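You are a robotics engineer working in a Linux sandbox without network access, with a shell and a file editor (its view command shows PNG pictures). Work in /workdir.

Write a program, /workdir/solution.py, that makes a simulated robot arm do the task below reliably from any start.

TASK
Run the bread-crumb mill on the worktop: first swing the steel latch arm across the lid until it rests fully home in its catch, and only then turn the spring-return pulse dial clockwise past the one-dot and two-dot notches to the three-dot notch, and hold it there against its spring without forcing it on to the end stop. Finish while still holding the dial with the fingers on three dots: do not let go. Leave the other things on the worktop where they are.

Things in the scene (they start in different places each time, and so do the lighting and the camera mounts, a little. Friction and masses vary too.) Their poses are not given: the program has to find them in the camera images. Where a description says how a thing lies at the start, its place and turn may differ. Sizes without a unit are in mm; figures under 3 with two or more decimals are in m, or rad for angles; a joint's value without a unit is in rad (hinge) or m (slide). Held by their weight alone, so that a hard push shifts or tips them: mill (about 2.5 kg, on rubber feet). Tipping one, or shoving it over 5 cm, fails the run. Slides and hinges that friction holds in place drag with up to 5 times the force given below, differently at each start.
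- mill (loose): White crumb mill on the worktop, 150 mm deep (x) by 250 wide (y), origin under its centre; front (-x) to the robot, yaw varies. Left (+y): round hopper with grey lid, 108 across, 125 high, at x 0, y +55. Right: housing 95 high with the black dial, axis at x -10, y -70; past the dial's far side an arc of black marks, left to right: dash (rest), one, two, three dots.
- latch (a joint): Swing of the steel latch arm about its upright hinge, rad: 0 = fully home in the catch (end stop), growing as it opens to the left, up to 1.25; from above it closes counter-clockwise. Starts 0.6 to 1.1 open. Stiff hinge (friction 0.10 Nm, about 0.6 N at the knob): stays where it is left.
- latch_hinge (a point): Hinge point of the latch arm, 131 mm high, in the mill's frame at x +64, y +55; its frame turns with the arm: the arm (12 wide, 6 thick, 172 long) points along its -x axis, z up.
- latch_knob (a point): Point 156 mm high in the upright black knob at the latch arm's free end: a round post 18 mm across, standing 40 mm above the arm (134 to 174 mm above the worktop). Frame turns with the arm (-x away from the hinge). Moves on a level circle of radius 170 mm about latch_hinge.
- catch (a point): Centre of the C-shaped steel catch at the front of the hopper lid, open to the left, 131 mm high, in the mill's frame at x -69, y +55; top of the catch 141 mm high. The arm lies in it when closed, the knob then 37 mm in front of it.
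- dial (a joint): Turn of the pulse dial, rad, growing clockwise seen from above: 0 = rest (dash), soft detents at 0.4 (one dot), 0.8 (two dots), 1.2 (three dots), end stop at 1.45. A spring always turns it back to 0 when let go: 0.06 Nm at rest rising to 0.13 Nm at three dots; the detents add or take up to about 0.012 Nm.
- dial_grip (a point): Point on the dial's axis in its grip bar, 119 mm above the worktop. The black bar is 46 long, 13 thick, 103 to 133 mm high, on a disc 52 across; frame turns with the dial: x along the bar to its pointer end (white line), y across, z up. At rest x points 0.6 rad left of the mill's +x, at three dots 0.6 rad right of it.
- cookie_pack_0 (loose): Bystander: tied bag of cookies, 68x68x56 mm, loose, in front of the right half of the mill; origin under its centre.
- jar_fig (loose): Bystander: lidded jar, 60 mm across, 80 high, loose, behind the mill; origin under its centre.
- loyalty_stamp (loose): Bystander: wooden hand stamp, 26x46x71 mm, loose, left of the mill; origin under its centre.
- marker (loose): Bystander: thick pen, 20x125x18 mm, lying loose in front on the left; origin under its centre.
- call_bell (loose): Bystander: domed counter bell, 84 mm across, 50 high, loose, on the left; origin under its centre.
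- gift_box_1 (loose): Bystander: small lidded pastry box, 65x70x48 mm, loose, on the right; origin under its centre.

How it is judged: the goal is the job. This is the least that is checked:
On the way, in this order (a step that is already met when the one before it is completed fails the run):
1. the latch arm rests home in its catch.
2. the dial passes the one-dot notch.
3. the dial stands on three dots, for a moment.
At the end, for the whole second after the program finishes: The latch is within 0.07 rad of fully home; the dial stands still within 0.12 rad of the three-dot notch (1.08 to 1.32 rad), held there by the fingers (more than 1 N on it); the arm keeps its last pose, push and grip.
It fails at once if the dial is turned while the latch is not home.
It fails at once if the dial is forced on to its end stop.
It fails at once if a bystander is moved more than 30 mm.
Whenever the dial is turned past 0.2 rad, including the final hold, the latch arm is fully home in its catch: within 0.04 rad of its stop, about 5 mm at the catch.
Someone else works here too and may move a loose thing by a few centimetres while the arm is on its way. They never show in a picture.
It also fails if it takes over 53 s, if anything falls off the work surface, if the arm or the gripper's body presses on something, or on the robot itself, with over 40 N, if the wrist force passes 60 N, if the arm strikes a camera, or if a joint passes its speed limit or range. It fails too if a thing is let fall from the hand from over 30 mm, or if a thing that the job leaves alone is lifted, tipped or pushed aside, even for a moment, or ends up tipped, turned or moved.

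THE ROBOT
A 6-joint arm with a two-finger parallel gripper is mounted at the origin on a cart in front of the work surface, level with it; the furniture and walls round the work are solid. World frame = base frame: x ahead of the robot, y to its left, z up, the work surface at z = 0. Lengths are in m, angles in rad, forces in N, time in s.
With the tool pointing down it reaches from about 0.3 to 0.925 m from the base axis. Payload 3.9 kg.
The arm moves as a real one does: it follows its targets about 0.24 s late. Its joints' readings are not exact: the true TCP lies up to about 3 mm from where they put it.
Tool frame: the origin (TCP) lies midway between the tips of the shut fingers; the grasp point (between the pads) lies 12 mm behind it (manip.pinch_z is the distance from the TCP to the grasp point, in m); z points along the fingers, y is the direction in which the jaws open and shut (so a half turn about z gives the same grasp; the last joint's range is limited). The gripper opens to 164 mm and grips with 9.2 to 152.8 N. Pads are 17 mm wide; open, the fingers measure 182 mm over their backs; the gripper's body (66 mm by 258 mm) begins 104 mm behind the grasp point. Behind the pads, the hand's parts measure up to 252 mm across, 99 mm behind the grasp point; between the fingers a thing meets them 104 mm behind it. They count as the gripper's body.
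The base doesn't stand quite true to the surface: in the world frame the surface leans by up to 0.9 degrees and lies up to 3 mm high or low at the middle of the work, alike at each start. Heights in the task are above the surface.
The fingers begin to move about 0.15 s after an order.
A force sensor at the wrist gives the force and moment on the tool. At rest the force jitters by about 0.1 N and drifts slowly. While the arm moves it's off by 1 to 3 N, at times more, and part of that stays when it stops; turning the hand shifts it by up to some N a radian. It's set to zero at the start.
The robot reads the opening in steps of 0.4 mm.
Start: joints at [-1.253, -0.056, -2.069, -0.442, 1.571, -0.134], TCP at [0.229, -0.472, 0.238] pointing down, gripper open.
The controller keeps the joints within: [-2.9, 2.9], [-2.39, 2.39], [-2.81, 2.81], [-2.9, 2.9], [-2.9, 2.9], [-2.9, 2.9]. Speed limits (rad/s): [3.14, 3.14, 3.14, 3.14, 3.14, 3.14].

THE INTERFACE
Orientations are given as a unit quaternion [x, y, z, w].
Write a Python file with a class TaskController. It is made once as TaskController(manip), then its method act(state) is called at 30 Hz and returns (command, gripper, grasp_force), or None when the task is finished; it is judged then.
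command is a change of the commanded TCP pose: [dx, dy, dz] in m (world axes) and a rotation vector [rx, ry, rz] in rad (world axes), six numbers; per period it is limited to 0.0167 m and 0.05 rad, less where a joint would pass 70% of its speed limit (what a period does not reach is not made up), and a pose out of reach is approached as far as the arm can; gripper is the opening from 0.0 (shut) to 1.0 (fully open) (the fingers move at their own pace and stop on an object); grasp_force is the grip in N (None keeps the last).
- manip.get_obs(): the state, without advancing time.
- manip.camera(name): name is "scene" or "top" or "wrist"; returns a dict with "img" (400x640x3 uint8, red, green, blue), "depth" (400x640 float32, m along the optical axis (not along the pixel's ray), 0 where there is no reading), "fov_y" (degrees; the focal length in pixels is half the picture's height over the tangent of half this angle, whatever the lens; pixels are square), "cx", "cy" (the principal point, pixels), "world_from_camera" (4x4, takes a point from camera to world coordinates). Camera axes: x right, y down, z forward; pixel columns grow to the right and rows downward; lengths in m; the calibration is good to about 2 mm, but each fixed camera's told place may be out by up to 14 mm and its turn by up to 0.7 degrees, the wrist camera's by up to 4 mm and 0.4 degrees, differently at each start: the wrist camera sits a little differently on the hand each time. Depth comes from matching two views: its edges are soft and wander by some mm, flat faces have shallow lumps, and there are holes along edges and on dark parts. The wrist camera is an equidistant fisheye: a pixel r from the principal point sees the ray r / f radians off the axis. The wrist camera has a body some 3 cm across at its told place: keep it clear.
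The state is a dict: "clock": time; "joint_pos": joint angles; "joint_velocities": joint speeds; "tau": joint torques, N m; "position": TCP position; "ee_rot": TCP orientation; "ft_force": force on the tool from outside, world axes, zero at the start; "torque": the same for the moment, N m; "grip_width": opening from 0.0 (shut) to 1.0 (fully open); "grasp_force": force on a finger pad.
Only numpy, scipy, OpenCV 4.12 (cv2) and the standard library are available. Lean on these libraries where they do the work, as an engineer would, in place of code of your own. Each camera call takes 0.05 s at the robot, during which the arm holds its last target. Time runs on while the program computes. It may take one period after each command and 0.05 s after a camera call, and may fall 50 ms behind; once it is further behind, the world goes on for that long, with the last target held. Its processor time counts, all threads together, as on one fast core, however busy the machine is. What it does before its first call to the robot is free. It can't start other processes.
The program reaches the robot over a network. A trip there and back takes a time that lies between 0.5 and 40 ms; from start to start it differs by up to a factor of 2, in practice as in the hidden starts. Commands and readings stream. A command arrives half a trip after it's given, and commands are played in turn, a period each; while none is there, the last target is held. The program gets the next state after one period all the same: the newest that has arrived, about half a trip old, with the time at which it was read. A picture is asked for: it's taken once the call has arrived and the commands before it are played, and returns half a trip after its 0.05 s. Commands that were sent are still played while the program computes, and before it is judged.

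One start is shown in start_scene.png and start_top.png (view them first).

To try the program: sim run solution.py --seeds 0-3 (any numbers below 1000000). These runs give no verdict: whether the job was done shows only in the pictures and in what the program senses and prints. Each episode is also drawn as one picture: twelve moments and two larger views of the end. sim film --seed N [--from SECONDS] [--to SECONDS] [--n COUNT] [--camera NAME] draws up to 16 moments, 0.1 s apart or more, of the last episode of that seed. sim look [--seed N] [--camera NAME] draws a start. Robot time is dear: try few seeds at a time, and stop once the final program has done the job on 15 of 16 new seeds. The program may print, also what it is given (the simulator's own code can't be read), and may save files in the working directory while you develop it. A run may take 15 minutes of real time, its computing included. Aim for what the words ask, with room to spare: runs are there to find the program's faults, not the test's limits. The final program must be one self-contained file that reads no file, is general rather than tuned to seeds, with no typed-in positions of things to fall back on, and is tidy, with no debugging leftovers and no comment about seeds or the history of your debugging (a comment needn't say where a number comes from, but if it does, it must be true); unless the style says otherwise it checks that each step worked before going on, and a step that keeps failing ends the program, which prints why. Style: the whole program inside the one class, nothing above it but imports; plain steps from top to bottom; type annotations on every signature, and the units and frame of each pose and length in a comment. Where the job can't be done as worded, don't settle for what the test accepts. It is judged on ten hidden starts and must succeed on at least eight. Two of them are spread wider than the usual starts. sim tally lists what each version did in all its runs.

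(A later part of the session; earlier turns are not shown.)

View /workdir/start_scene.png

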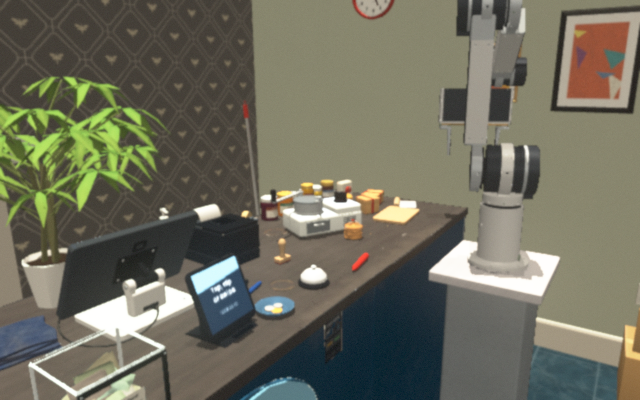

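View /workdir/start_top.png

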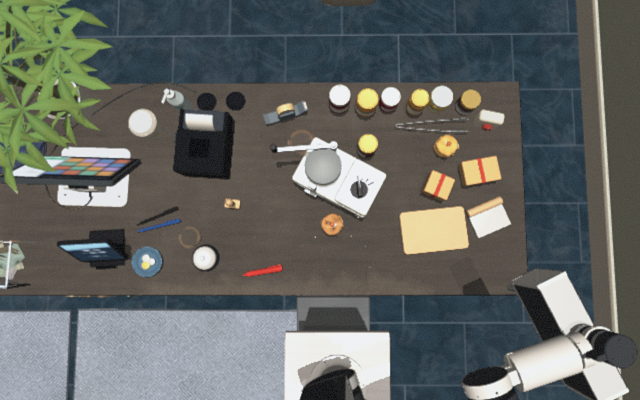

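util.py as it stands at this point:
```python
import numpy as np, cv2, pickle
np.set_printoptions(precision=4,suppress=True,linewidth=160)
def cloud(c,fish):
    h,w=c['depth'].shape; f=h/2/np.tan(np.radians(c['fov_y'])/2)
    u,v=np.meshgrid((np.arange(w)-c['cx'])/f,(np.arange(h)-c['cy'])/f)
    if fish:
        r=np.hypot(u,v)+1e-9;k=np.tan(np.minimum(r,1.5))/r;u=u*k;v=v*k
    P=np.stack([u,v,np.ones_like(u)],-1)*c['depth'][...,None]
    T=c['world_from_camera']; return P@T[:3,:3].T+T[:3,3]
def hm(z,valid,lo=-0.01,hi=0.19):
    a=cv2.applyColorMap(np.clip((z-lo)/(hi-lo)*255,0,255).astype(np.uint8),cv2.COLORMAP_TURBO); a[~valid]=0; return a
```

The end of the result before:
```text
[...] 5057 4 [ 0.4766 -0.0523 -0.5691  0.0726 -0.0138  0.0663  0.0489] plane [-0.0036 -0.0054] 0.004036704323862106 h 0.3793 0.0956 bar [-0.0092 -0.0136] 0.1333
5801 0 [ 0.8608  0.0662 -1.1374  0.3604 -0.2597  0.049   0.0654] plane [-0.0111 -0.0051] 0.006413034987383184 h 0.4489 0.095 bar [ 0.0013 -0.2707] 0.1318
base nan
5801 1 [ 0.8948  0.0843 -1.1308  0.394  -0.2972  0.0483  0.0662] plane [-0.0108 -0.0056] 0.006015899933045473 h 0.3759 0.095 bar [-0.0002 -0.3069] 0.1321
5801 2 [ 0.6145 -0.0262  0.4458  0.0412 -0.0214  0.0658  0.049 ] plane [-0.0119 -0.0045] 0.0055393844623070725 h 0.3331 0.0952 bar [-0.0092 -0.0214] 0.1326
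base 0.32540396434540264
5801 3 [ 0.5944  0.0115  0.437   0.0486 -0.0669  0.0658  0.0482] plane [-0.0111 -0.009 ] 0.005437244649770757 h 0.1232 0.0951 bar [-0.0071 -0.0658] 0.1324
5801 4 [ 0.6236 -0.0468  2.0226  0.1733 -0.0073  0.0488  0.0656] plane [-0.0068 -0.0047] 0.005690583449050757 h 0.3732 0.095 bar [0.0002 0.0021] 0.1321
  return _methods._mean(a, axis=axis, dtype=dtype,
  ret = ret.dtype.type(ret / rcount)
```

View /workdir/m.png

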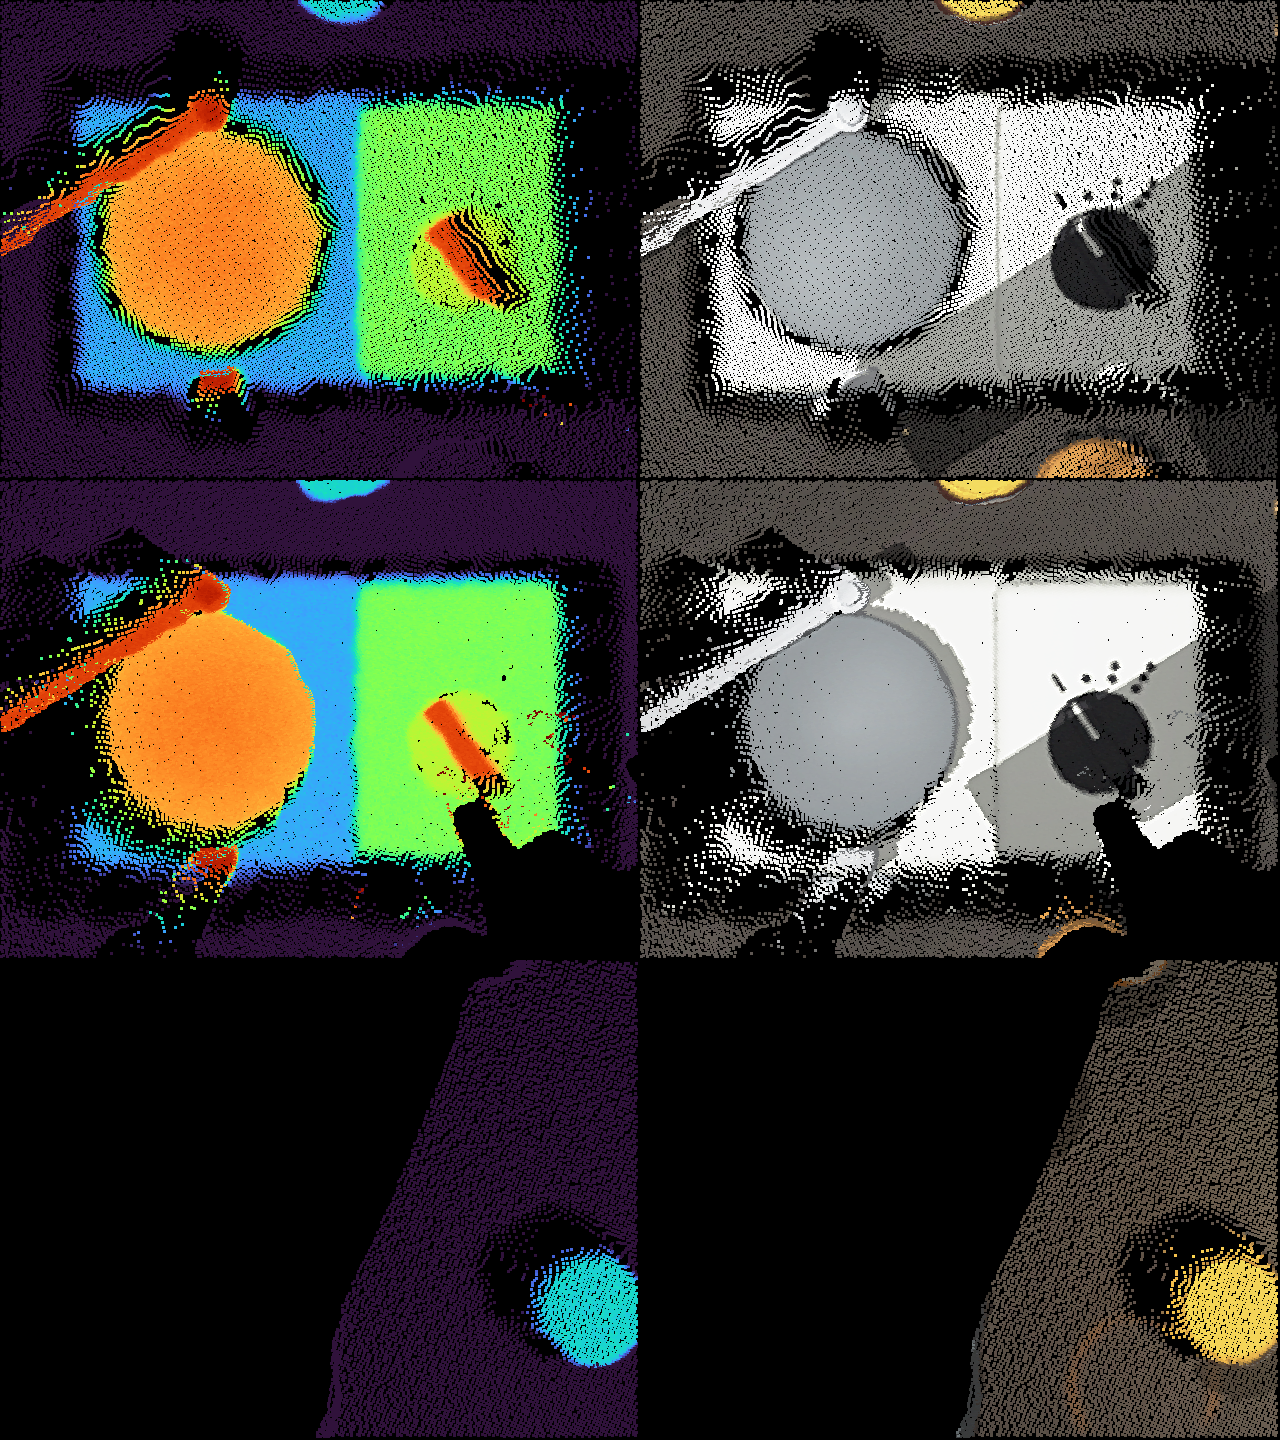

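```bash
cd /workdir; cat > solution.py <<'E'
from typing import Any, Generator, Iterator, NamedTuple, Optional

import cv2
import numpy as np
from scipy.optimize import least_squares
from scipy.spatial.transform import Rotation
from scipy.stats import binned_statistic_2d


class TaskController:
    """Closes the crumb mill's latch, then turns its dial to three dots and holds it there.

    Units: m, rad, N, s. Poses are in the world frame unless a comment says otherwise.
    A "height" is measured from the worktop; a "z" is a world coordinate.
    The hand always points down, so its pose is [x, y, z, yaw], with yaw the heading of the
    tool's x axis (the wrist camera's side); the jaws open at right angles to that heading.
    """

    Steps = Iterator[np.ndarray]  # yields one TCP command per control period

    class Failure(Exception):
        """A step did not work; the message says why."""

    class View(NamedTuple):
        """What one picture shows, pixel by pixel."""

        xy: np.ndarray  # m, world
        height: np.ndarray  # m above the worktop, NaN where there is no reading
        worktop: np.ndarray  # plane z = [x, y, 1] @ worktop; m, world
        grey: np.ndarray  # brightness, 0 to 255
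        eye: np.ndarray  # camera position; m, world
        rays: np.ndarray  # viewing directions, world axes

    PERIOD = 1 / 30  # s
    TRIES = 3  # attempts at a step before giving up
    MAX_OPENING = 0.164  # m

    # The mill. Positions in m in the mill's frame, heights in m above the worktop.
    BASE_HALF = np.array([0.075, 0.125])
    BASE_TOP = 0.073
    HOUSING = np.array([0.0, -0.070])
    HOUSING_HALF = np.array([0.068, 0.050])
    HOUSING_TOP = 0.095
    LID = np.array([0.0, 0.055])
    LID_RADIUS = 0.054
    LID_TOP = 0.125
    HINGE = np.array([0.064, 0.055])
    KNOB_SWING = 0.170  # m, hinge to knob
    KNOB_RADIUS = 0.009  # m
    DIAL = np.array([-0.010, -0.070])
    BAR_TOP = 0.133
    BAR_THICKNESS = 0.013  # m
    DIAL_REST = 0.6  # rad, heading of the pointer at rest in the mill's frame
    THREE_DOTS = 1.2  # rad clockwise from rest

    # Heights of the TCP, in m above the worktop.
    TRAVEL_HEIGHT = 0.215  # clear of the knob, the mill's highest part
    KNOB_HEIGHT = 0.150  # pads beside the knob, tips above the arm and the catch
    BAR_HEIGHT = 0.112  # pads beside the grip bar, tips above its disc

    # ------------------------------------------------------------------ seeing

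    @staticmethod
    def turn(angle: float) -> np.ndarray:
        """2x2 counter-clockwise rotation by angle (rad)."""
        return np.array([[np.cos(angle), -np.sin(angle)], [np.sin(angle), np.cos(angle)]])

    def to_world(self, mill: np.ndarray, xy: np.ndarray) -> np.ndarray:
        """Points (m) from the mill's frame to the world; mill is its pose [x, y, yaw]."""
        return mill[:2] + xy @ self.turn(mill[2]).T

    def to_mill(self, mill: np.ndarray, xy: np.ndarray) -> np.ndarray:
        """Points (m) from the world to the mill's frame; mill is its pose [x, y, yaw]."""
        return (xy - mill[:2]) @ self.turn(mill[2])

    def look(self, camera: str) -> View:
        """Takes a picture and measures every pixel against the worktop."""
        shot = self.manip.camera(camera)
        depth, pose = shot["depth"], shot["world_from_camera"]
        rows, cols = np.indices(depth.shape, dtype=np.float32)
        focal = depth.shape[0] / 2 / np.tan(np.radians(shot["fov_y"]) / 2)  # pixels
        u, v = (cols - shot["cx"]) / focal, (rows - shot["cy"]) / focal
        eye = pose[:3, 3].copy()
        if camera == "wrist":
            off_axis = np.clip(np.hypot(u, v), 1e-6, 1.5)  # rad
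            stretch = np.tan(off_axis) / off_axis
            u, v = u * stretch, v * stretch
            eye[:2] -= self.turn(self.hand()[3]) @ self.camera_error
        rays = np.dstack([u, v, np.ones_like(u)]) @ pose[:3, :3].T
        points = eye + rays * np.where(depth > 0, depth, np.nan)[..., None]

        sample = points[::4, ::4].reshape(-1, 3)
        sample = sample[self.in_reach(sample[:, :2]) & (np.abs(sample[:, 2]) < 0.05)]
        if len(sample) < 200:
            raise self.Failure(f"the {camera} camera does not see the worktop")
        design = np.c_[sample[:, :2], np.ones(len(sample))]
        worktop = np.array([0.0, 0.0, np.median(sample[:, 2])])
        for band in (0.015, 0.008, 0.004):  # m
            near = np.abs(design @ worktop - sample[:, 2]) < band
            worktop = np.linalg.lstsq(design[near], sample[near, 2], rcond=None)[0]
        height = points[..., 2] - points[..., :2] @ worktop[:2] - worktop[2]
        grey = cv2.cvtColor(shot["img"], cv2.COLOR_RGB2GRAY)
        return self.View(points[..., :2], height, worktop, grey, eye, rays)

    @staticmethod
    def in_reach(xy: np.ndarray) -> np.ndarray:
        """Which points (m, world) lie ahead of the robot and within its reach."""
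        return (xy[..., 0] > 0.25) & (np.hypot(xy[..., 0], xy[..., 1]) < 0.925)

    @staticmethod
    def box_distance(xy: np.ndarray, half: np.ndarray) -> np.ndarray:
        """Signed distance (m) from the edge of a centred rectangle, negative inside."""
        return (np.abs(xy) - half).max(axis=-1)

    def search_mill(self, view: View) -> np.ndarray:
        """Rough mill pose [x, y, yaw]: where its stepped shape best matches the height map."""
        cell = 0.005  # m
        xy, height = view.xy[::2, ::2], view.height[::2, ::2]
        seen = self.in_reach(xy)
        edges = np.arange(0.1, 1.1, cell), np.arange(-0.9, 0.9, cell)  # m, world x and y
        relief = binned_statistic_2d(*xy[seen].T, height[seen], "mean", edges).statistic
        levels = np.array([0.0, self.BASE_TOP, self.HOUSING_TOP, self.LID_TOP])
        layers = (np.abs(relief[..., None] - levels) < 0.011).astype(np.float32)
        layers = cv2.dilate(layers, np.ones((2, 2), np.uint8), anchor=(0, 0))

        span = 34  # cells from the template's centre to its edge
        grid = np.moveaxis(np.mgrid[-span:span + 1, -span:span + 1], 0, -1) * cell
        best_score, best_pose = 0.0, np.zeros(3)
        for yaw in np.arange(-1.28, 1.3, 0.08):
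            local = grid @ self.turn(yaw)
            outside = self.box_distance(local, self.BASE_HALF)
            housing = self.box_distance(local - self.HOUSING, self.HOUSING_HALF) < 0
            lid = np.linalg.norm(local - self.LID, axis=-1) < self.LID_RADIUS
            parts = np.dstack([(outside > 0) & (outside < 0.025),
                               (outside < 0) & ~housing & ~lid, housing, lid])
            weights = parts / parts.sum(axis=(0, 1)) * [0.1, 0.2, 0.35, 0.35]
            scores = cv2.matchTemplate(layers, weights.astype(np.float32), cv2.TM_CCORR)
            _, score, _, (col, row) = cv2.minMaxLoc(scores)
            if score > best_score:
                best_score = score
                best_pose = np.array([edges[0][row + span + 1], edges[1][col + span + 1], yaw])
        if best_score < 0.55:
            raise self.Failure(f"no mill in the picture (best match {best_score:.2f})")
        return best_pose

    def fit_mill(self, view: View, guess: np.ndarray) -> np.ndarray:
        """Exact mill pose [x, y, yaw], from the outlines of its lid and its housing."""

        def outline(top: float) -> np.ndarray:
            solid = cv2.medianBlur((view.height > top - 0.007).astype(np.uint8), 5)
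            rim = solid > cv2.erode(solid, np.ones((3, 3), np.uint8))
            return view.xy[rim & (np.abs(view.height - top + 0.003) < 0.006)]

        def lid_error(mill: np.ndarray, xy: np.ndarray) -> np.ndarray:
            return np.linalg.norm(self.to_mill(mill, xy) - self.LID, axis=1) - self.LID_RADIUS

        def housing_error(mill: np.ndarray, xy: np.ndarray) -> np.ndarray:
            return self.box_distance(self.to_mill(mill, xy) - self.HOUSING, self.HOUSING_HALF)

        def errors(fit: np.ndarray) -> np.ndarray:
            return np.r_[lid_error(fit, lid) + fit[3], housing_error(fit, housing) + fit[4]]

        lid, housing = outline(self.LID_TOP), outline(self.HOUSING_TOP)
        lid = lid[np.abs(lid_error(guess, lid)) < 0.015]
        housing = housing[np.abs(housing_error(guess, housing)) < 0.015]
        if min(len(lid), len(housing)) < 80:
            raise self.Failure("too little of the mill's outline is in view")
        fit = np.r_[guess, 0.002, 0.002]  # the pose, and by how much (m) each outline is shrunk
        for scale in (0.004, 0.001):  # m
            fit = least_squares(errors, fit, loss="cauchy", f_scale=scale).x
        self.dbg = (fit[3:], np.median(np.abs(errors(fit))), len(lid), len(housing))
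        if np.median(np.abs(errors(fit))) > 0.002:
            raise self.Failure("the outline in view is not the mill's")
        return fit[:3]

    def latch_angle(self, view: View, mill: np.ndarray) -> float:
        """How far the latch stands open (rad), from the points on its arm and knob."""
        raised = (view.height > 0.130) & (view.height < 0.180)
        along, across = (self.to_mill(mill, view.xy[raised]) - self.HINGE).T
        radius, angle = np.hypot(along, across), np.arctan2(across, -along)
        at_catch = np.abs(radius - 0.133) < 0.018
        angle = angle[(radius > 0.07) & (radius < 0.18) & ~at_catch & (np.abs(angle - 0.6) < 0.8)]
        counts, edges = np.histogram(angle, np.arange(-0.2, 1.41, 0.05))
        on_arm = angle[np.abs(angle - edges[counts.argmax()] - 0.025) < 0.13]
        if len(on_arm) < 60:
            raise self.Failure("the latch arm is not in view")
        return float(np.median(on_arm))
E
cat > ev.py <<'E'
from util import *
import time,glob,sys
from solution import TaskController as T
from scipy.spatial.transform import Rotation as R
class M:
    def camera(s,n): return s.c
for f in sorted(glob.glob('d/p1_*.pkl')):
    d=pickle.load(open(f,'rb')); t=T.__new__(T); t.manip=M(); t.camera_error=np.zeros(2); t.hand=lambda:np.zeros(4)
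    t.manip.c=d[0]; t0=time.process_time(); v=t.look('top'); m=t.search_mill(v); print('top',m,time.process_time()-t0,v.worktop)
    try: print(t.latch_angle(v,m))
    except Exception as e: print(e)
    A=[];b=[]
    for c in d[1:]:
        t.manip.c=c; t0=time.process_time(); v=t.look('wrist'); t1=time.process_time();g=t.search_mill(v);t2=time.process_time(); m=t.fit_mill(v,g); a=t.latch_angle(v,m)
        bar=t.to_mill(m,v.xy[(v.height>.127)&(v.height<.14)]); bar=bar[np.linalg.norm(bar-t.DIAL,axis=1)<.03]
        print(g,m,round(a,4),t.dbg,np.median(bar,0),np.array([t1-t0,t2-t1,time.process_time()-t2]))
        x=R.from_quat(c['st']['ee_rot']).apply([1,0,0]); A.append(np.c_[np.eye(2),t.turn(np.arctan2(x[1],x[0]))]); b.append(t.to_world(m,t.DIAL))
    A=np.vstack(A);b=np.hstack(b);s=np.linalg.lstsq(A,b)[0];print(s,(A@s-b)*1000)
E
python3 ev.py
```

```text
top [ 0.51  -0.005 -0.64 ] 0.36250882699999987 [-0.0105 -0.0033  0.0234]
the latch arm is not in view
[ 0.505 -0.01  -0.56 ] [ 0.5042 -0.0078 -0.5673] 0.9843 (array([0.0037, 0.0013]), np.float64(0.0010179822781121325), 343, 420) [-0.0082 -0.0692] [0.0327 0.3031 0.0172]
[ 0.505 -0.01  -0.56 ] [ 0.5045 -0.0082 -0.5734] 0.9777 (array([0.0029, 0.0009]), np.float64(0.0012134060313231116), 413, 440) [-0.0086 -0.0694] [0.0183 0.296  0.0197]
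[ 0.505 -0.01  -0.56 ] [ 0.5034 -0.0099 -0.5603] 0.9935 (array([0.0027, 0.0008]), np.float64(0.0009216207123862669), 482, 509) [-0.0099 -0.0691] [0.0143 0.2984 0.0146]
[ 0.505 -0.01  -0.56 ] [ 0.5063 -0.0112 -0.5663] 0.9894 (array([0.0034, 0.0009]), np.float64(0.0009519657822487232), 457, 435) [-0.0084 -0.069 ] [0.0144 0.2851 0.0152]
[ 0.505 -0.005 -0.56 ] [ 0.5062 -0.0052 -0.5653] 0.9897 (array([0.0032, 0.001 ]), np.float64(0.0009390619487215683), 417, 514) [-0.0086 -0.069 ] [0.0139 0.2872 0.0145]
[ 0.4605 -0.062  -0.0027 -0.0002] [-0.2943 -0.7142 -0.3104 -0.655   0.086   1.6607  0.4049  0.1132  0.1138 -0.4046]
top [0.585 0.035 0.4  ] 0.3139313539999997 [-0.012   0.0046  0.0116]
the latch arm is not in view
[0.595 0.015 0.48 ] [0.5952 0.0197 0.4463] 0.736 (array([0.0041, 0.0015]), np.float64(0.0011145935884712011), 318, 410) [-0.0111 -0.0705] [0.0188 0.2997 0.0168]
[0.595 0.015 0.48 ] [0.5966 0.0198 0.4427] 0.7388 (array([0.0035, 0.0015]), np.float64(0.0010838575266255484), 422, 453) [-0.0101 -0.0684] [0.017  0.2896 0.0184]
[0.595 0.02  0.4  ] [0.5948 0.0177 0.4353] 0.7219 (array([0.003 , 0.0012]), np.float64(0.0010334217645159502), 455, 567) [-0.0098 -0.069 ] [0.0143 0.2826 0.016 ]
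[0.595 0.015 0.4  ] [0.594  0.0138 0.4269] 0.7159 (array([0.0034, 0.0014]), np.float64(0.0011324992165601846), 403, 376) [-0.0077 -0.0681] [0.0152 0.2837 0.016 ]
[0.6   0.015 0.48 ] [0.6002 0.0194 0.4426] 0.7312 (array([0.0031, 0.0015]), np.float64(0.0011880481360033585), 383, 439) [-0.0093 -0.0693] [0.0143 0.2885 0.0167]
[ 0.6182 -0.0515 -0.0023  0.0033] [-0.4224 -0.4797 -1.6488 -0.5089  0.6897  1.7534  1.0726  0.3074  0.3089 -1.0722]
```

```bash
cd /workdir; cat > ev2.py <<'E'
from util import *
import time,glob,sys
from solution import TaskController as T
from scipy.spatial.transform import Rotation as R
from scipy.optimize import least_squares
class M:
    def camera(s,n): return s.c
ims=[]
for f in sorted(glob.glob('d/p1_*.pkl')):
    d=pickle.load(open(f,'rb')); t=T.__new__(T); t.manip=M(); t.camera_error=np.zeros(2); t.hand=lambda:np.zeros(4)
    A=[];b=[];row=[]
    for c in d[1:]:
        t.manip.c=c; v=t.look('wrist');g=t.search_mill(v); m=t.fit_mill(v,g)
        ctr=t.to_world(m,t.DIAL); z=v.worktop@np.r_[ctr,1]+.101
        off=np.mgrid[-.04:.04:.0004,-.04:.04:.0004].transpose(1,2,0)
        P=np.dstack([ctr+off,np.full(off.shape[:2],z)]); Tm=c['world_from_camera']; q=(P-Tm[:3,3])@Tm[:3,:3]
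        r=np.hypot(q[...,0],q[...,1]); F=200/np.tan(np.radians(c['fov_y']/2)); k=F*np.arctan2(r,q[...,2])/r
        im=cv2.remap(v.grey,(q[...,0]*k+c['cx']).astype('f'),(q[...,1]*k+c['cy']).astype('f'),cv2.INTER_LINEAR)
        th,mask=cv2.threshold(im,0,1,cv2.THRESH_BINARY_INV|cv2.THRESH_OTSU)
        cn=max(cv2.findContours(mask,cv2.RETR_EXTERNAL,cv2.CHAIN_APPROX_NONE)[0],key=len)[:,0]
        pts=off[cn[:,1],cn[:,0]]
        p=least_squares(lambda p:np.linalg.norm(pts-p[:2],axis=1)-p[2],[0,0,.026],loss='cauchy',f_scale=.0003).x
        print(th,p,t.to_mill(m,ctr+p[:2])); row.append(im)
        x=R.from_quat(c['st']['ee_rot']).apply([1,0,0]); A.append(np.c_[np.eye(2),t.turn(np.arctan2(x[1],x[0]))]); b.append(ctr+p[:2])
    A=np.vstack(A);b=np.hstack(b);s=np.linalg.lstsq(A,b)[0];print(s,(A@s-b)*1000); ims.append(np.hstack(row))
cv2.imwrite('m.png',np.vstack(ims))
E
python3 ev2.py
```

View /workdir/m.png

```text
117.0 [-0.001  -0.0021  0.0259] [-0.0097 -0.0723]
112.0 [-0.0008 -0.002   0.0265] [-0.0096 -0.0721]
117.0 [-0.0013 -0.0002  0.0259] [-0.011  -0.0709]
153.0 [ 0.0001 -0.0011  0.0258] [-0.0093 -0.0709]
148.0 [-0.0003 -0.0011  0.0258] [-0.0097 -0.0711]
[ 0.4601 -0.0632 -0.0031 -0.0004] [-0.0636 -0.0029 -0.3263 -0.0398  0.5962  0.4467  0.0986 -0.3051 -0.3049 -0.099 ]
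169.0 [-0.0003 -0.0012  0.0259] [-0.0108 -0.071 ]
161.0 [-0.0011 -0.0004  0.0263] [-0.0112 -0.0699]
161.0 [ 0.0002 -0.0001  0.0257] [-0.0098 -0.0702]
152.0 [ 0.0009 -0.0004  0.026 ] [-0.0093 -0.0707]
161.0 [-0.0004 -0.0012  0.0261] [-0.0109 -0.0709]
[ 0.6181 -0.0519 -0.0023  0.0029] [-0.2594 -0.0484 -0.6771 -0.8707  0.3381  1.0587  0.3689  0.2289  0.2295 -0.3687]
```

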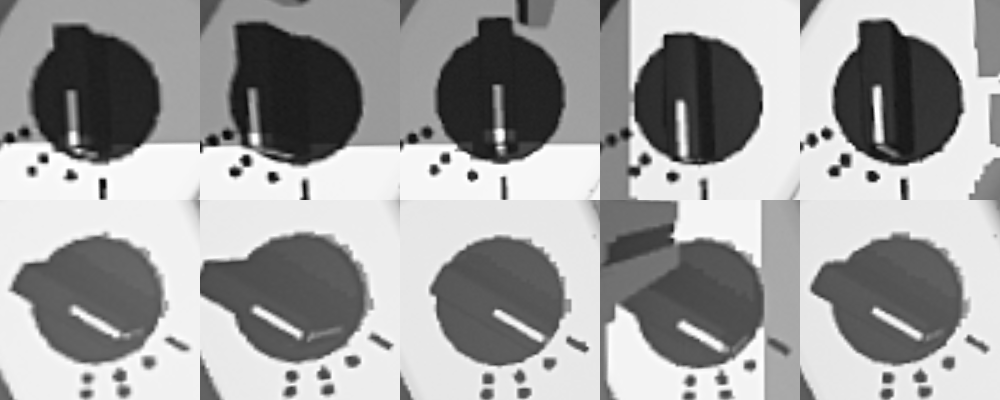

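```bash
cd /workdir; python3 - <<'E'
s=open('solution.py').read()
s=s.replace('''    # ------------------------------------------------------------------ seeing
''','''    def __init__(self, manip: Any) -> None:
        self.manip = manip
        self.state: dict = {}
        self.target = np.zeros(4)  # commanded hand pose
        self.opening = 0.056  # m, commanded gap between the pads
        self.camera_error = np.zeros(2)  # m, told minus true wrist camera place, hand's frame
        self.mill = np.zeros(3)  # [x, y, yaw] as last seen
        self.dial = np.zeros(2)  # the dial's axis as last seen
        self.worktop = np.zeros(3)  # plane z = [x, y, 1] @ worktop
        self.templates = [(yaw, self.mill_template(yaw)) for yaw in np.arange(-1.28, 1.3, 0.08)]
        self.steps = self.job()

    def act(self, state: dict) -> Optional[tuple[np.ndarray, float, float]]:
        """One control period: the next command, or None once the job is over."""
        self.state = state
        try:
            if state["clock"] > self.DEADLINE:
                raise self.Failure("out of time")
            return next(self.steps), self.opening / self.MAX_OPENING, self.GRIP
        except StopIteration:
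            print("Done: the latch is home and the dial is held on three dots.")
        except self.Failure as failure:
            print(f"Stopped: {failure}.")
        return None

    # ------------------------------------------------------------------ the job

    def job(self) -> Steps:
        """The whole task, in order."""
        self.target = self.hand()
        yield from self.attempt("finding the mill", self.find_mill)
        yield from self.attempt("calibrating the wrist camera", self.calibrate_camera)
        yield from self.attempt("closing the latch", self.close_latch)
        yield from self.attempt("gripping the dial", self.grip_dial)
        yield from self.turn_dial()

    def attempt(self, name: str, step: Callable[[], Steps]) -> Steps:
        """Runs a step; when it fails, lifts the hand clear and runs it again."""
        for _ in range(self.TRIES):
            try:
                yield from step()
                return
            except self.Failure as failure:
                print(f"{self.state['clock']:.1f} s: {name} failed: {failure}")
                yield from self.lift()
        raise self.Failure(f"{name} failed {self.TRIES} times")

    def find_mill(self) -> Steps:
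        """Finds the mill roughly with the top camera."""
        yield from self.wait(0.1)
        self.mill = self.search_mill(self.look("top"))

    def calibrate_camera(self) -> Steps:
        """Measures the wrist camera's sideways error, which turns along with the hand.

        The dial is sighted twice from one spot, with only the hand turned in between.
        """
        spot = self.to_world(self.mill, self.SURVEY_SPOT)
        sightings, turns = [], []
        for yaw in self.mill[2] + np.array([-0.9, self.SURVEY_YAW]):
            yield from self.travel(self.pose(spot, self.SURVEY_HEIGHT, yaw))
            self.sight_mill()
            sightings.append(self.dial)
            turns.append(self.turn(yaw))
        error = np.linalg.solve(turns[1] - turns[0], sightings[1] - sightings[0])
        if np.linalg.norm(error) > 0.009:
            raise self.Failure("the mill moved between the two pictures")
        self.camera_error = error

    def close_latch(self) -> Steps:
        """Straddles the knob with open jaws and pushes it round its arc with one pad.

        The knob is not clamped, so that a small error in the arc cannot drag the mill along.
        """
        spot = self.to_world(self.mill, self.SURVEY_SPOT)
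        yield from self.travel(self.pose(spot, self.SURVEY_HEIGHT, self.mill[2] + self.SURVEY_YAW))
        start = self.latch_angle(self.sight_mill())
        lead = self.opening / 2 - self.KNOB_RADIUS  # m the TCP is ahead of a knob that it pushes

        yield from self.travel(self.knob_pose(start, 0.0, self.TRAVEL_HEIGHT))
        self.check_knob_below(self.look("wrist"))
        yield from self.descend(self.knob_pose(start, 0.0, self.KNOB_HEIGHT))

        # Swing the arm until it is nearly home.
        free = yield from self.steady_force()
        angle = min(start, 0.05)  # rad
        yield from self.follow(lambda s: self.knob_pose(start, s * lead, self.KNOB_HEIGHT), 0.7, free)
        yield from self.follow(
            lambda s: self.knob_pose(start + s * (angle - start), lead, self.KNOB_HEIGHT),
            0.5 + (start - angle) / 0.45, free)
        yield from self.settle()

        # Creep on until the end stop pushes back harder than the hinge can drag.
        left = np.r_[self.turn(self.mill[2])[:, 1], 0.0]
        while (self.state["ft_force"] - free) @ left < self.SEATING_FORCE and angle > -0.04:
            angle -= 0.005 * self.PERIOD / self.KNOB_SWING
            yield self.command(self.knob_pose(angle, lead, self.KNOB_HEIGHT))
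        self.note("seat", angle, (self.state["ft_force"] - free) @ left)
        yield from self.move(self.knob_pose(angle, lead / 2, self.KNOB_HEIGHT), 0.3)
        yield from self.lift()

        angle = self.latch_angle(self.sight_mill())
        self.note("latch", start, angle)
        if abs(angle) > 0.025:
            raise self.Failure(f"the latch is still {angle:.3f} rad from home")

    def grip_dial(self) -> Steps:
        """Grips the dial's bar squarely over its axis."""
        rest = self.mill[2] + self.DIAL_REST
        yield from self.travel(self.pose(self.dial, self.TRAVEL_HEIGHT, rest))
        self.sight_mill()
        rest = self.mill[2] + self.DIAL_REST
        yield from self.travel(self.pose(self.dial, self.TRAVEL_HEIGHT, rest))
        yield from self.descend(self.pose(self.dial, self.BAR_HEIGHT, rest))
        self.note("ptr", self.pointer_heading(self.look("wrist")) - rest)
        self.free = yield from self.steady_force()
        self.opening = 0.0
        for _ in range(round(1.5 / self.PERIOD)):
            yield self.command(self.target + self.give(self.free))
        gap = self.state["grip_width"] * self.MAX_OPENING
        self.note("grip", gap, self.state["grasp_force"])
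        if abs(gap - self.BAR_THICKNESS) > 0.004 or self.state["grasp_force"] < self.GRIP / 3:
            raise self.Failure(f"the jaws closed to {gap * 1000:.0f} mm, which is not the bar")

    def turn_dial(self) -> Steps:
        """Turns the gripped dial to three dots, reads its pointer, and keeps holding it."""
        dial_angle = 0.0  # rad clockwise from rest
        for _ in range(self.TRIES):
            remaining = self.THREE_DOTS - dial_angle
            for share in np.diff(self.ease(0.6 + abs(remaining) / 0.4), prepend=0.0):
                yield self.command(self.target + self.give(self.free) - [0, 0, 0, share * remaining])
            yield from self.settle()
            dial_angle = self.mill[2] + self.DIAL_REST - self.pointer_heading(self.look("wrist"))
            self.note("dial", dial_angle, self.target[:2] - self.dial)
            if abs(dial_angle - self.THREE_DOTS) < 0.06:
                yield from self.wait(1.0)
                return
        raise self.Failure(f"the dial stands at {dial_angle:.2f} rad, not on three dots")

    def note(self, *a): pass

    # ------------------------------------------------------------------ moving

    def hand(self) -> np.ndarray:
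        """The measured hand pose [x, y, z, yaw]."""
        heading = Rotation.from_quat(self.state["ee_rot"]).apply([1.0, 0.0, 0.0])
        return np.r_[self.state["position"], np.arctan2(heading[1], heading[0])]

    def pose(self, xy: np.ndarray, height: float, yaw: float) -> np.ndarray:
        """The hand pose at a height (m) above the worktop point xy (m, world)."""
        return np.r_[xy, self.worktop @ np.r_[xy, 1.0] + height, yaw]

    def knob_pose(self, angle: float, lead: float, height: float) -> np.ndarray:
        """The hand pose lead (m) ahead of the knob, with the latch angle (rad) open."""
        local = self.HINGE - self.turn(-angle) @ [self.KNOB_SWING, lead]
        return self.pose(self.to_world(self.mill, local), height, self.mill[2] - angle)

    def command(self, pose: np.ndarray) -> np.ndarray:
        """Makes pose the target and returns the TCP command that takes it there."""
        change, self.target = pose - self.target, pose
        return np.r_[change[:3], 0.0, 0.0, change[3]]

    def ease(self, duration: float) -> np.ndarray:
        """Progress up to 1, period by period over duration (s), starting and ending gently."""
        time = np.linspace(0.0, 1.0, round(duration / self.PERIOD) + 1)[1:]
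        return time * time * (3 - 2 * time)

    def wait(self, duration: float) -> Steps:
        """Holds the target for duration (s)."""
        for _ in range(round(duration / self.PERIOD)):
            yield np.zeros(6)

    def settle(self) -> Steps:
        """Waits until the arm has caught up with its target, or for 1 s if it does not."""
        for _ in range(round(1.0 / self.PERIOD)):
            if np.all(np.abs(self.hand() - self.target) < [0.0006, 0.0006, 0.0006, 0.003]):
                return
            yield np.zeros(6)

    def steady_force(self) -> Generator[np.ndarray, None, np.ndarray]:
        """Holds still briefly and returns the mean wrist force (N, world axes)."""
        readings = []
        for _ in range(6):
            yield np.zeros(6)
            readings.append(self.state["ft_force"])
        return np.mean(readings, axis=0)

    def follow(self, path: Callable[[float], np.ndarray], duration: float,
               free: Optional[np.ndarray] = None) -> Steps:
        """Leads the hand along path(0 to 1) in duration (s).

        Given free, the force read out of contact (N), it backs off and fails on a bump.
        """
        trail = [self.hand()]
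        for progress in np.r_[self.ease(duration), np.ones(6)]:
            trail.append(self.hand())
            if free is not None and np.linalg.norm(self.state["ft_force"] - free) > self.BUMP_FORCE:
                yield from self.move(trail[-4:][0], 0.1)
                raise self.Failure("the hand bumped into something")
            yield self.command(path(progress))

    def move(self, goal: np.ndarray, duration: float, free: Optional[np.ndarray] = None) -> Steps:
        """Leads the hand straight to the pose goal in duration (s)."""
        start = self.target
        yield from self.follow(lambda s: start + s * (goal - start), duration, free)

    def travel(self, goal: np.ndarray) -> Steps:
        """Moves through free space to the pose goal and checks that the hand got there."""
        for _ in range(self.TRIES):
            way = goal - self.target
            duration = max(np.linalg.norm(way[:3]) / 0.25, abs(way[3]) / 0.9)
            yield from self.move(goal, 0.25 + duration)
            yield from self.settle()
            if np.all(np.abs(self.hand() - goal) < [0.002, 0.002, 0.002, 0.01]):
                return
            self.target = self.hand()  # the robot drops whatever part of a command it cannot follow
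        raise self.Failure("the arm cannot reach its goal")

    def descend(self, goal: np.ndarray) -> Steps:
        """Lowers the hand slowly to the pose goal, feeling for anything in the way."""
        free = yield from self.steady_force()
        yield from self.move(goal, 0.3 + (self.target[2] - goal[2]) / 0.06, free)
        yield from self.settle()

    def lift(self) -> Steps:
        """Opens the jaws and raises the hand straight up, clear of the mill."""
        if self.opening < self.OPEN:
            self.opening = self.OPEN
            yield from self.wait(0.8)
        clear = self.pose(self.target[:2], self.TRAVEL_HEIGHT, self.target[3])
        yield from self.travel(np.maximum(self.target, clear))

    def give(self, free: np.ndarray) -> np.ndarray:
        """A small pose change that yields to a sideways load; free is the unloaded force (N)."""
        load = (self.state["ft_force"] - free)[:2]
        excess = load * max(0.0, 1 - 2.5 / (np.linalg.norm(load) + 1e-9))  # N beyond sensor drift
        return np.r_[np.clip(excess * 0.0005, -0.005, 0.005) * self.PERIOD, 0.0, 0.0]

    # ------------------------------------------------------------------ seeing

    def sight_mill(self) -> View:
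        """Takes a wrist picture and updates the worktop, the mill's pose and the dial's axis."""
        view = self.look("wrist")
        self.mill = self.search_mill(view)
        self.mill = self.fit_mill(view, self.mill)
        self.worktop = view.worktop
        self.dial = self.fit_dial(view)
        self.note("mill", self.mill, self.to_mill(self.mill, self.dial), self.worktop, self.camera_error)
        return view
''')
s=s.replace("Any, Generator","Any, Callable, Generator")
s=s.replace('''    MAX_OPENING = 0.164  # m
''','''    DEADLINE = 51.5  # s
    MAX_OPENING = 0.164  # m
    OPEN = 0.056  # m between the pads while they pass the knob or the bar
    GRIP = 40.0  # N
    BUMP_FORCE = 8.0  # N, more than the latch's drag and the sensor's error together
    SEATING_FORCE = 5.0  # N at the knob; the hinge drags with up to 3 N
    CELL = 0.005  # m, grid of the height map in which the mill is searched for
    SPAN = 34  # cells from the centre of a mill template to its edge
''').replace("self.opening = 0.056 ","self.opening = self.OPEN ")
s=s.replace('''    # Heights of the TCP, in m above the worktop.
''','''    # The hand pose, in the mill's frame, from which the wrist camera sees the whole mill.
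    SURVEY_SPOT = np.array([-0.075, 0.0])  # m
    SURVEY_YAW = 0.3  # rad

    # Heights of the TCP, in m above the worktop.
    SURVEY_HEIGHT = 0.250
''')
a=s.index("    def search_mill"); b=s.index("    def fit_mill")
s=s[:a]+'''    def mill_template(self, yaw: float) -> np.ndarray:
        """The mill from above at a yaw (rad): weights for worktop, base, housing and lid."""
        steps = np.arange(-self.SPAN, self.SPAN + 1) * self.CELL
        local = np.dstack(np.meshgrid(steps, steps, indexing="ij")) @ self.turn(yaw)
        outside = self.box_distance(local, self.BASE_HALF)
        housing = self.box_distance(local - self.HOUSING, self.HOUSING_HALF) < 0
        lid = np.linalg.norm(local - self.LID, axis=-1) < self.LID_RADIUS
        around, base = (outside > 0) & (outside < 0.025), (outside < 0) & ~housing & ~lid
        parts = np.dstack([around, base, housing, lid])
        return (parts / parts.sum(axis=(0, 1)) * [0.1, 0.2, 0.35, 0.35]).astype(np.float32)

    def search_mill(self, view: View) -> np.ndarray:
        """Rough mill pose [x, y, yaw]: where its stepped shape best matches the height map."""
        seen = self.in_reach(view.xy)
        edges = np.arange(0.15, 1.05, self.CELL), np.arange(-0.7, 0.7, self.CELL)  # m, world
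        relief = binned_statistic_2d(*view.xy[seen].T, view.height[seen], "mean", edges).statistic
        levels = np.array([0.0, self.BASE_TOP, self.HOUSING_TOP, self.LID_TOP])
        layers = (np.abs(relief[..., None] - levels) < 0.011).astype(np.float32)
        best_score, best_pose = 0.0, np.zeros(3)
        for yaw, template in self.templates:
            _, score, _, (col, row) = cv2.minMaxLoc(cv2.matchTemplate(layers, template, cv2.TM_CCORR))
            if score > best_score:
                corner = np.array([edges[0][row], edges[1][col]])
                best_score, best_pose = score, np.r_[corner + (self.SPAN + 0.5) * self.CELL, yaw]
        self.note("score", best_score, best_pose)
        if best_score < 0.45:
            raise self.Failure(f"no mill in the picture (best match {best_score:.2f})")
        return best_pose

'''+s[b:]
s=s.replace("        self.dbg = (fit[3:], np.median(np.abs(errors(fit))), len(lid), len(housing))\n",'        self.note("fit", fit[3:], np.median(np.abs(errors(fit))), len(lid), len(housing))\n')
s=s.replace("view: View, mill: np.ndarray) -> float","view: View) -> float").replace("(self.to_mill(mill, view.xy[raised])","(self.to_mill(self.mill, view.xy[raised])")
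s=s.replace("    BAR_TOP = 0.133\n","    DISC_RADIUS = 0.026  # m\n    DISC_EDGE = 0.101  # height of the rim of the dial's disc\n    BAR_TOP = 0.133\n")
s+='''
    def check_knob_below(self, view: View) -> None:
        """Fails unless the top of the knob is under the middle of the jaws."""
        offsets = view.xy[np.abs(view.height - 0.170) < 0.010] - self.target[:2]
        offsets = offsets[np.linalg.norm(offsets, axis=1) < 0.03]
        self.note("knob", len(offsets), np.median(offsets, axis=0) @ self.turn(self.target[3]))
        if len(offsets) < 25 or np.linalg.norm(np.median(offsets, axis=0)) > 0.007:
            raise self.Failure("the knob is not where it was seen before")

    def project(self, view: View, centre: np.ndarray, height: float) -> np.ndarray:
        """Where each pixel's ray meets the level at a height (m); m from centre, world axes."""
        drop = view.worktop @ np.r_[centre, 1.0] + height - view.eye[2]
        return view.eye[:2] + view.rays[..., :2] / view.rays[..., 2:] * drop - centre

    def fit_dial(self, view: View) -> np.ndarray:
        """The dial's axis (m, world), from the edge of its black disc on the white housing."""
        guess = self.to_world(self.mill, self.DIAL)
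        xy = self.project(view, guess, self.DISC_EDGE)
        radius = np.linalg.norm(xy, axis=-1)
        ring = np.abs(radius - 0.036) < 0.004
        if ring.sum() < 100:
            raise self.Failure("the dial is not in view")
        black, white = np.median(view.grey[radius < 0.02]), np.percentile(view.grey[ring], 35)
        dark = (view.grey < (black + white) / 2).astype(np.uint8)
        rim = cv2.morphologyEx(dark, cv2.MORPH_GRADIENT, np.ones((3, 3), np.uint8)) > 0
        edge = xy[rim & (np.abs(radius - self.DISC_RADIUS) < 0.006)]
        if len(edge) < 100:
            raise self.Failure("the edge of the dial cannot be made out")
        fit = least_squares(lambda c: np.linalg.norm(edge - c, axis=1) - self.DISC_RADIUS,
                            np.zeros(2), loss="cauchy", f_scale=0.001)
        return guess + fit.x

    def pointer_heading(self, view: View) -> float:
        """World heading (rad) of the white line on the bar between the jaws."""
        hand = self.hand()
        xy = self.project(view, hand[:2], self.BAR_TOP) @ self.turn(hand[3])  # m, hand's frame
        strip = (np.abs(xy[..., 0] - 0.012) < 0.007) & (np.abs(xy[..., 1]) < 0.0045)
        xy, grey = xy[strip], view.grey[strip].astype(float)
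        contrast = grey.max() - np.median(grey)
        weights = np.clip(grey - np.median(grey) - 0.3 * contrast, 0.0, None)
        if contrast < 15:
            raise self.Failure("the dial's pointer is not between the jaws")
        slope, offset = np.polyfit(xy[:, 0], xy[:, 1], 1, w=np.sqrt(weights))
        self.note("line", contrast, slope, offset + slope * 0.012)
        return float(hand[3] + np.arctan(slope))
'''
open('solution.py','w').write(s)
E
cat > tail.txt <<'E'

import pickle
_Base=TaskController
class TaskController(_Base):
    def __init__(s,m):
        np.set_printoptions(precision=4,suppress=True,linewidth=160)
        s.log=[];s.shots=[];s.notes=[]
        class W:
            def camera(w,n):
                c=m.camera(n); s.shots.append(dict(c,name=n,st=s.state,err=s.camera_error)); return c
        super().__init__(W())
    def note(s,*a):
        s.notes.append((s.state['clock'],)+a)
        print('%.1f'%s.state['clock'],*[round(float(x),4) if isinstance(x,(float,np.floating)) else x for x in a])
    def act(s,st):
        r=super().act(st)
        s.log.append(np.r_[st['clock'],s.target,s.hand(),st['ft_force'],st['torque'],st['grip_width']*.164,st['grasp_force']])
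        if r is None:
            n='d/r_%d.pkl'%(s.shots[0]['world_from_camera'][0,3]*1e6); print(n)
            pickle.dump(dict(log=np.array(s.log),shots=s.shots,notes=s.notes),open(n,'wb'))
        return r
E
cat solution.py tail.txt > dbg.py; sim run dbg.py --seeds 0-1
```

```text
seed 0: ran (32.57 s, 1.1 s of it while the program computed)
  peaks (forces smoothed over 0.04 s; joint_speed as a share of its limit): {'wrist_N': 12.31, 'joint_speed': 0.45}
  printed:
    0.1 score 0.738 [ 0.5125 -0.0075 -0.64  ]
    3.3 score 0.6558 [ 0.5075 -0.0025 -0.56  ]
    3.3 fit [0.0035 0.0012] 0.001 370 491
    3.3 mill [ 0.5055 -0.0052 -0.563 ] [-0.0096 -0.071 ] [-0.0036 -0.0045  0.0066] [0. 0.]
    5.7 score 0.6934 [ 0.5025 -0.0075 -0.56  ]
    5.7 fit [0.0034 0.0017] 0.0011 371 405
    5.7 mill [ 0.5042 -0.0075 -0.5655] [-0.0101 -0.0718] [-0.0086 -0.001   0.0086] [0. 0.]
    6.7 score 0.7198 [ 0.5075 -0.0075 -0.56  ]
    6.7 fit [0.0037 0.0016] 0.001 359 417
    6.7 mill [ 0.5068 -0.0075 -0.5605] [-0.0102 -0.072 ] [-0.0095 -0.0008  0.0092] [-0.003  -0.0007]
    9.1 knob 205 [0.0025 0.0029]
    17.3 seat -0.0098 6.0333
    18.8 score 0.8058 [ 0.5075 -0.0075 -0.56  ]
    18.8 fit [0.0035 0.0008] 0.001 399 424
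    18.8 mill [ 0.5067 -0.0075 -0.5587] [-0.0101 -0.0715] [-0.0071 -0.0013  0.0079] [-0.003  -0.0007]
    18.8 latch 0.9921 -0.0053
    20.5 score 0.6628 [ 0.5075 -0.0075 -0.56  ]
    20.5 fit [0.0033 0.001 ] 0.001 403 463
    20.5 mill [ 0.5062 -0.0087 -0.5587] [-0.0105 -0.071 ] [-0.0124 -0.001   0.0107] [-0.003  -0.0007]
    23.8 line 130.0 0.0046 -0.0002
    23.8 ptr 0.0045
    25.6 grip 0.0127 40.0105
    30.2 line 151.0 0.0131 -0.0008
    30.2 dial 1.1872 [0.     0.0015]
    Done: the latch is home and the dial is held on three dots.
    d/r_445217.pkl
seed 1: ran (31.24 s, 1.08 s of it while the program computed)
  peaks (forces smoothed over 0.04 s; joint_speed as a share of its limit): {'wrist_N': 13.8, 'joint_speed': 0.44}
  printed:
    0.1 score 0.7138 [0.5875 0.0375 0.4   ]
    3.3 score 0.6665 [0.5975 0.0175 0.4   ]
    3.3 fit [0.0037 0.0019] 0.0011 354 483
    3.3 mill [0.5959 0.0185 0.4295] [-0.009  -0.0703] [-0.0105 -0.0041  0.012 ] [0. 0.]
    5.6 score 0.7114 [0.5975 0.0175 0.4   ]
    5.6 fit [0.0036 0.0017] 0.0012 351 409
    5.6 mill [0.5934 0.0171 0.434 ] [-0.0097 -0.071 ] [-0.0121 -0.0069  0.0129] [0. 0.]
    6.6 score 0.7144 [0.5975 0.0175 0.4   ]
    6.6 fit [0.004  0.0016] 0.0011 337 417
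    6.6 mill [0.596  0.0161 0.4346] [-0.0095 -0.071 ] [-0.0123 -0.0069  0.0129] [-0.0017  0.0024]
    8.7 knob 256 [0.0037 0.0054]
    16.8 seat -0.0225 5.4895
    18.3 score 0.7804 [0.5975 0.0175 0.4   ]
    18.3 fit [0.0042 0.0014] 0.0013 401 412
    18.3 mill [0.5958 0.0157 0.4385] [-0.0091 -0.0698] [-0.012  -0.0063  0.0128] [-0.0017  0.0024]
    18.3 latch 0.7235 -0.0141
    19.9 score 0.656 [0.5975 0.0175 0.48  ]
    19.9 fit [0.0037 0.0013] 0.001 381 455
    19.9 mill [0.5971 0.0148 0.4482] [-0.0105 -0.0705] [-0.012  -0.0081  0.0122] [-0.0017  0.0024]
    23.2 line 119.0 0.0067 0.0
    23.2 ptr 0.0067
    25.0 grip 0.0127 39.979
    28.9 line 166.0 0.0248 -0.0002
    28.9 dial 1.1727 [-0.0011  0.0008]
    Done: the latch is home and the dial is held on three dots.
    d/r_435013.pkl
seed 0 drawn, picture: /workdir/pics/film_5_0.png
seed 1 drawn, picture: /workdir/pics/film_5_1.png
2 run
```

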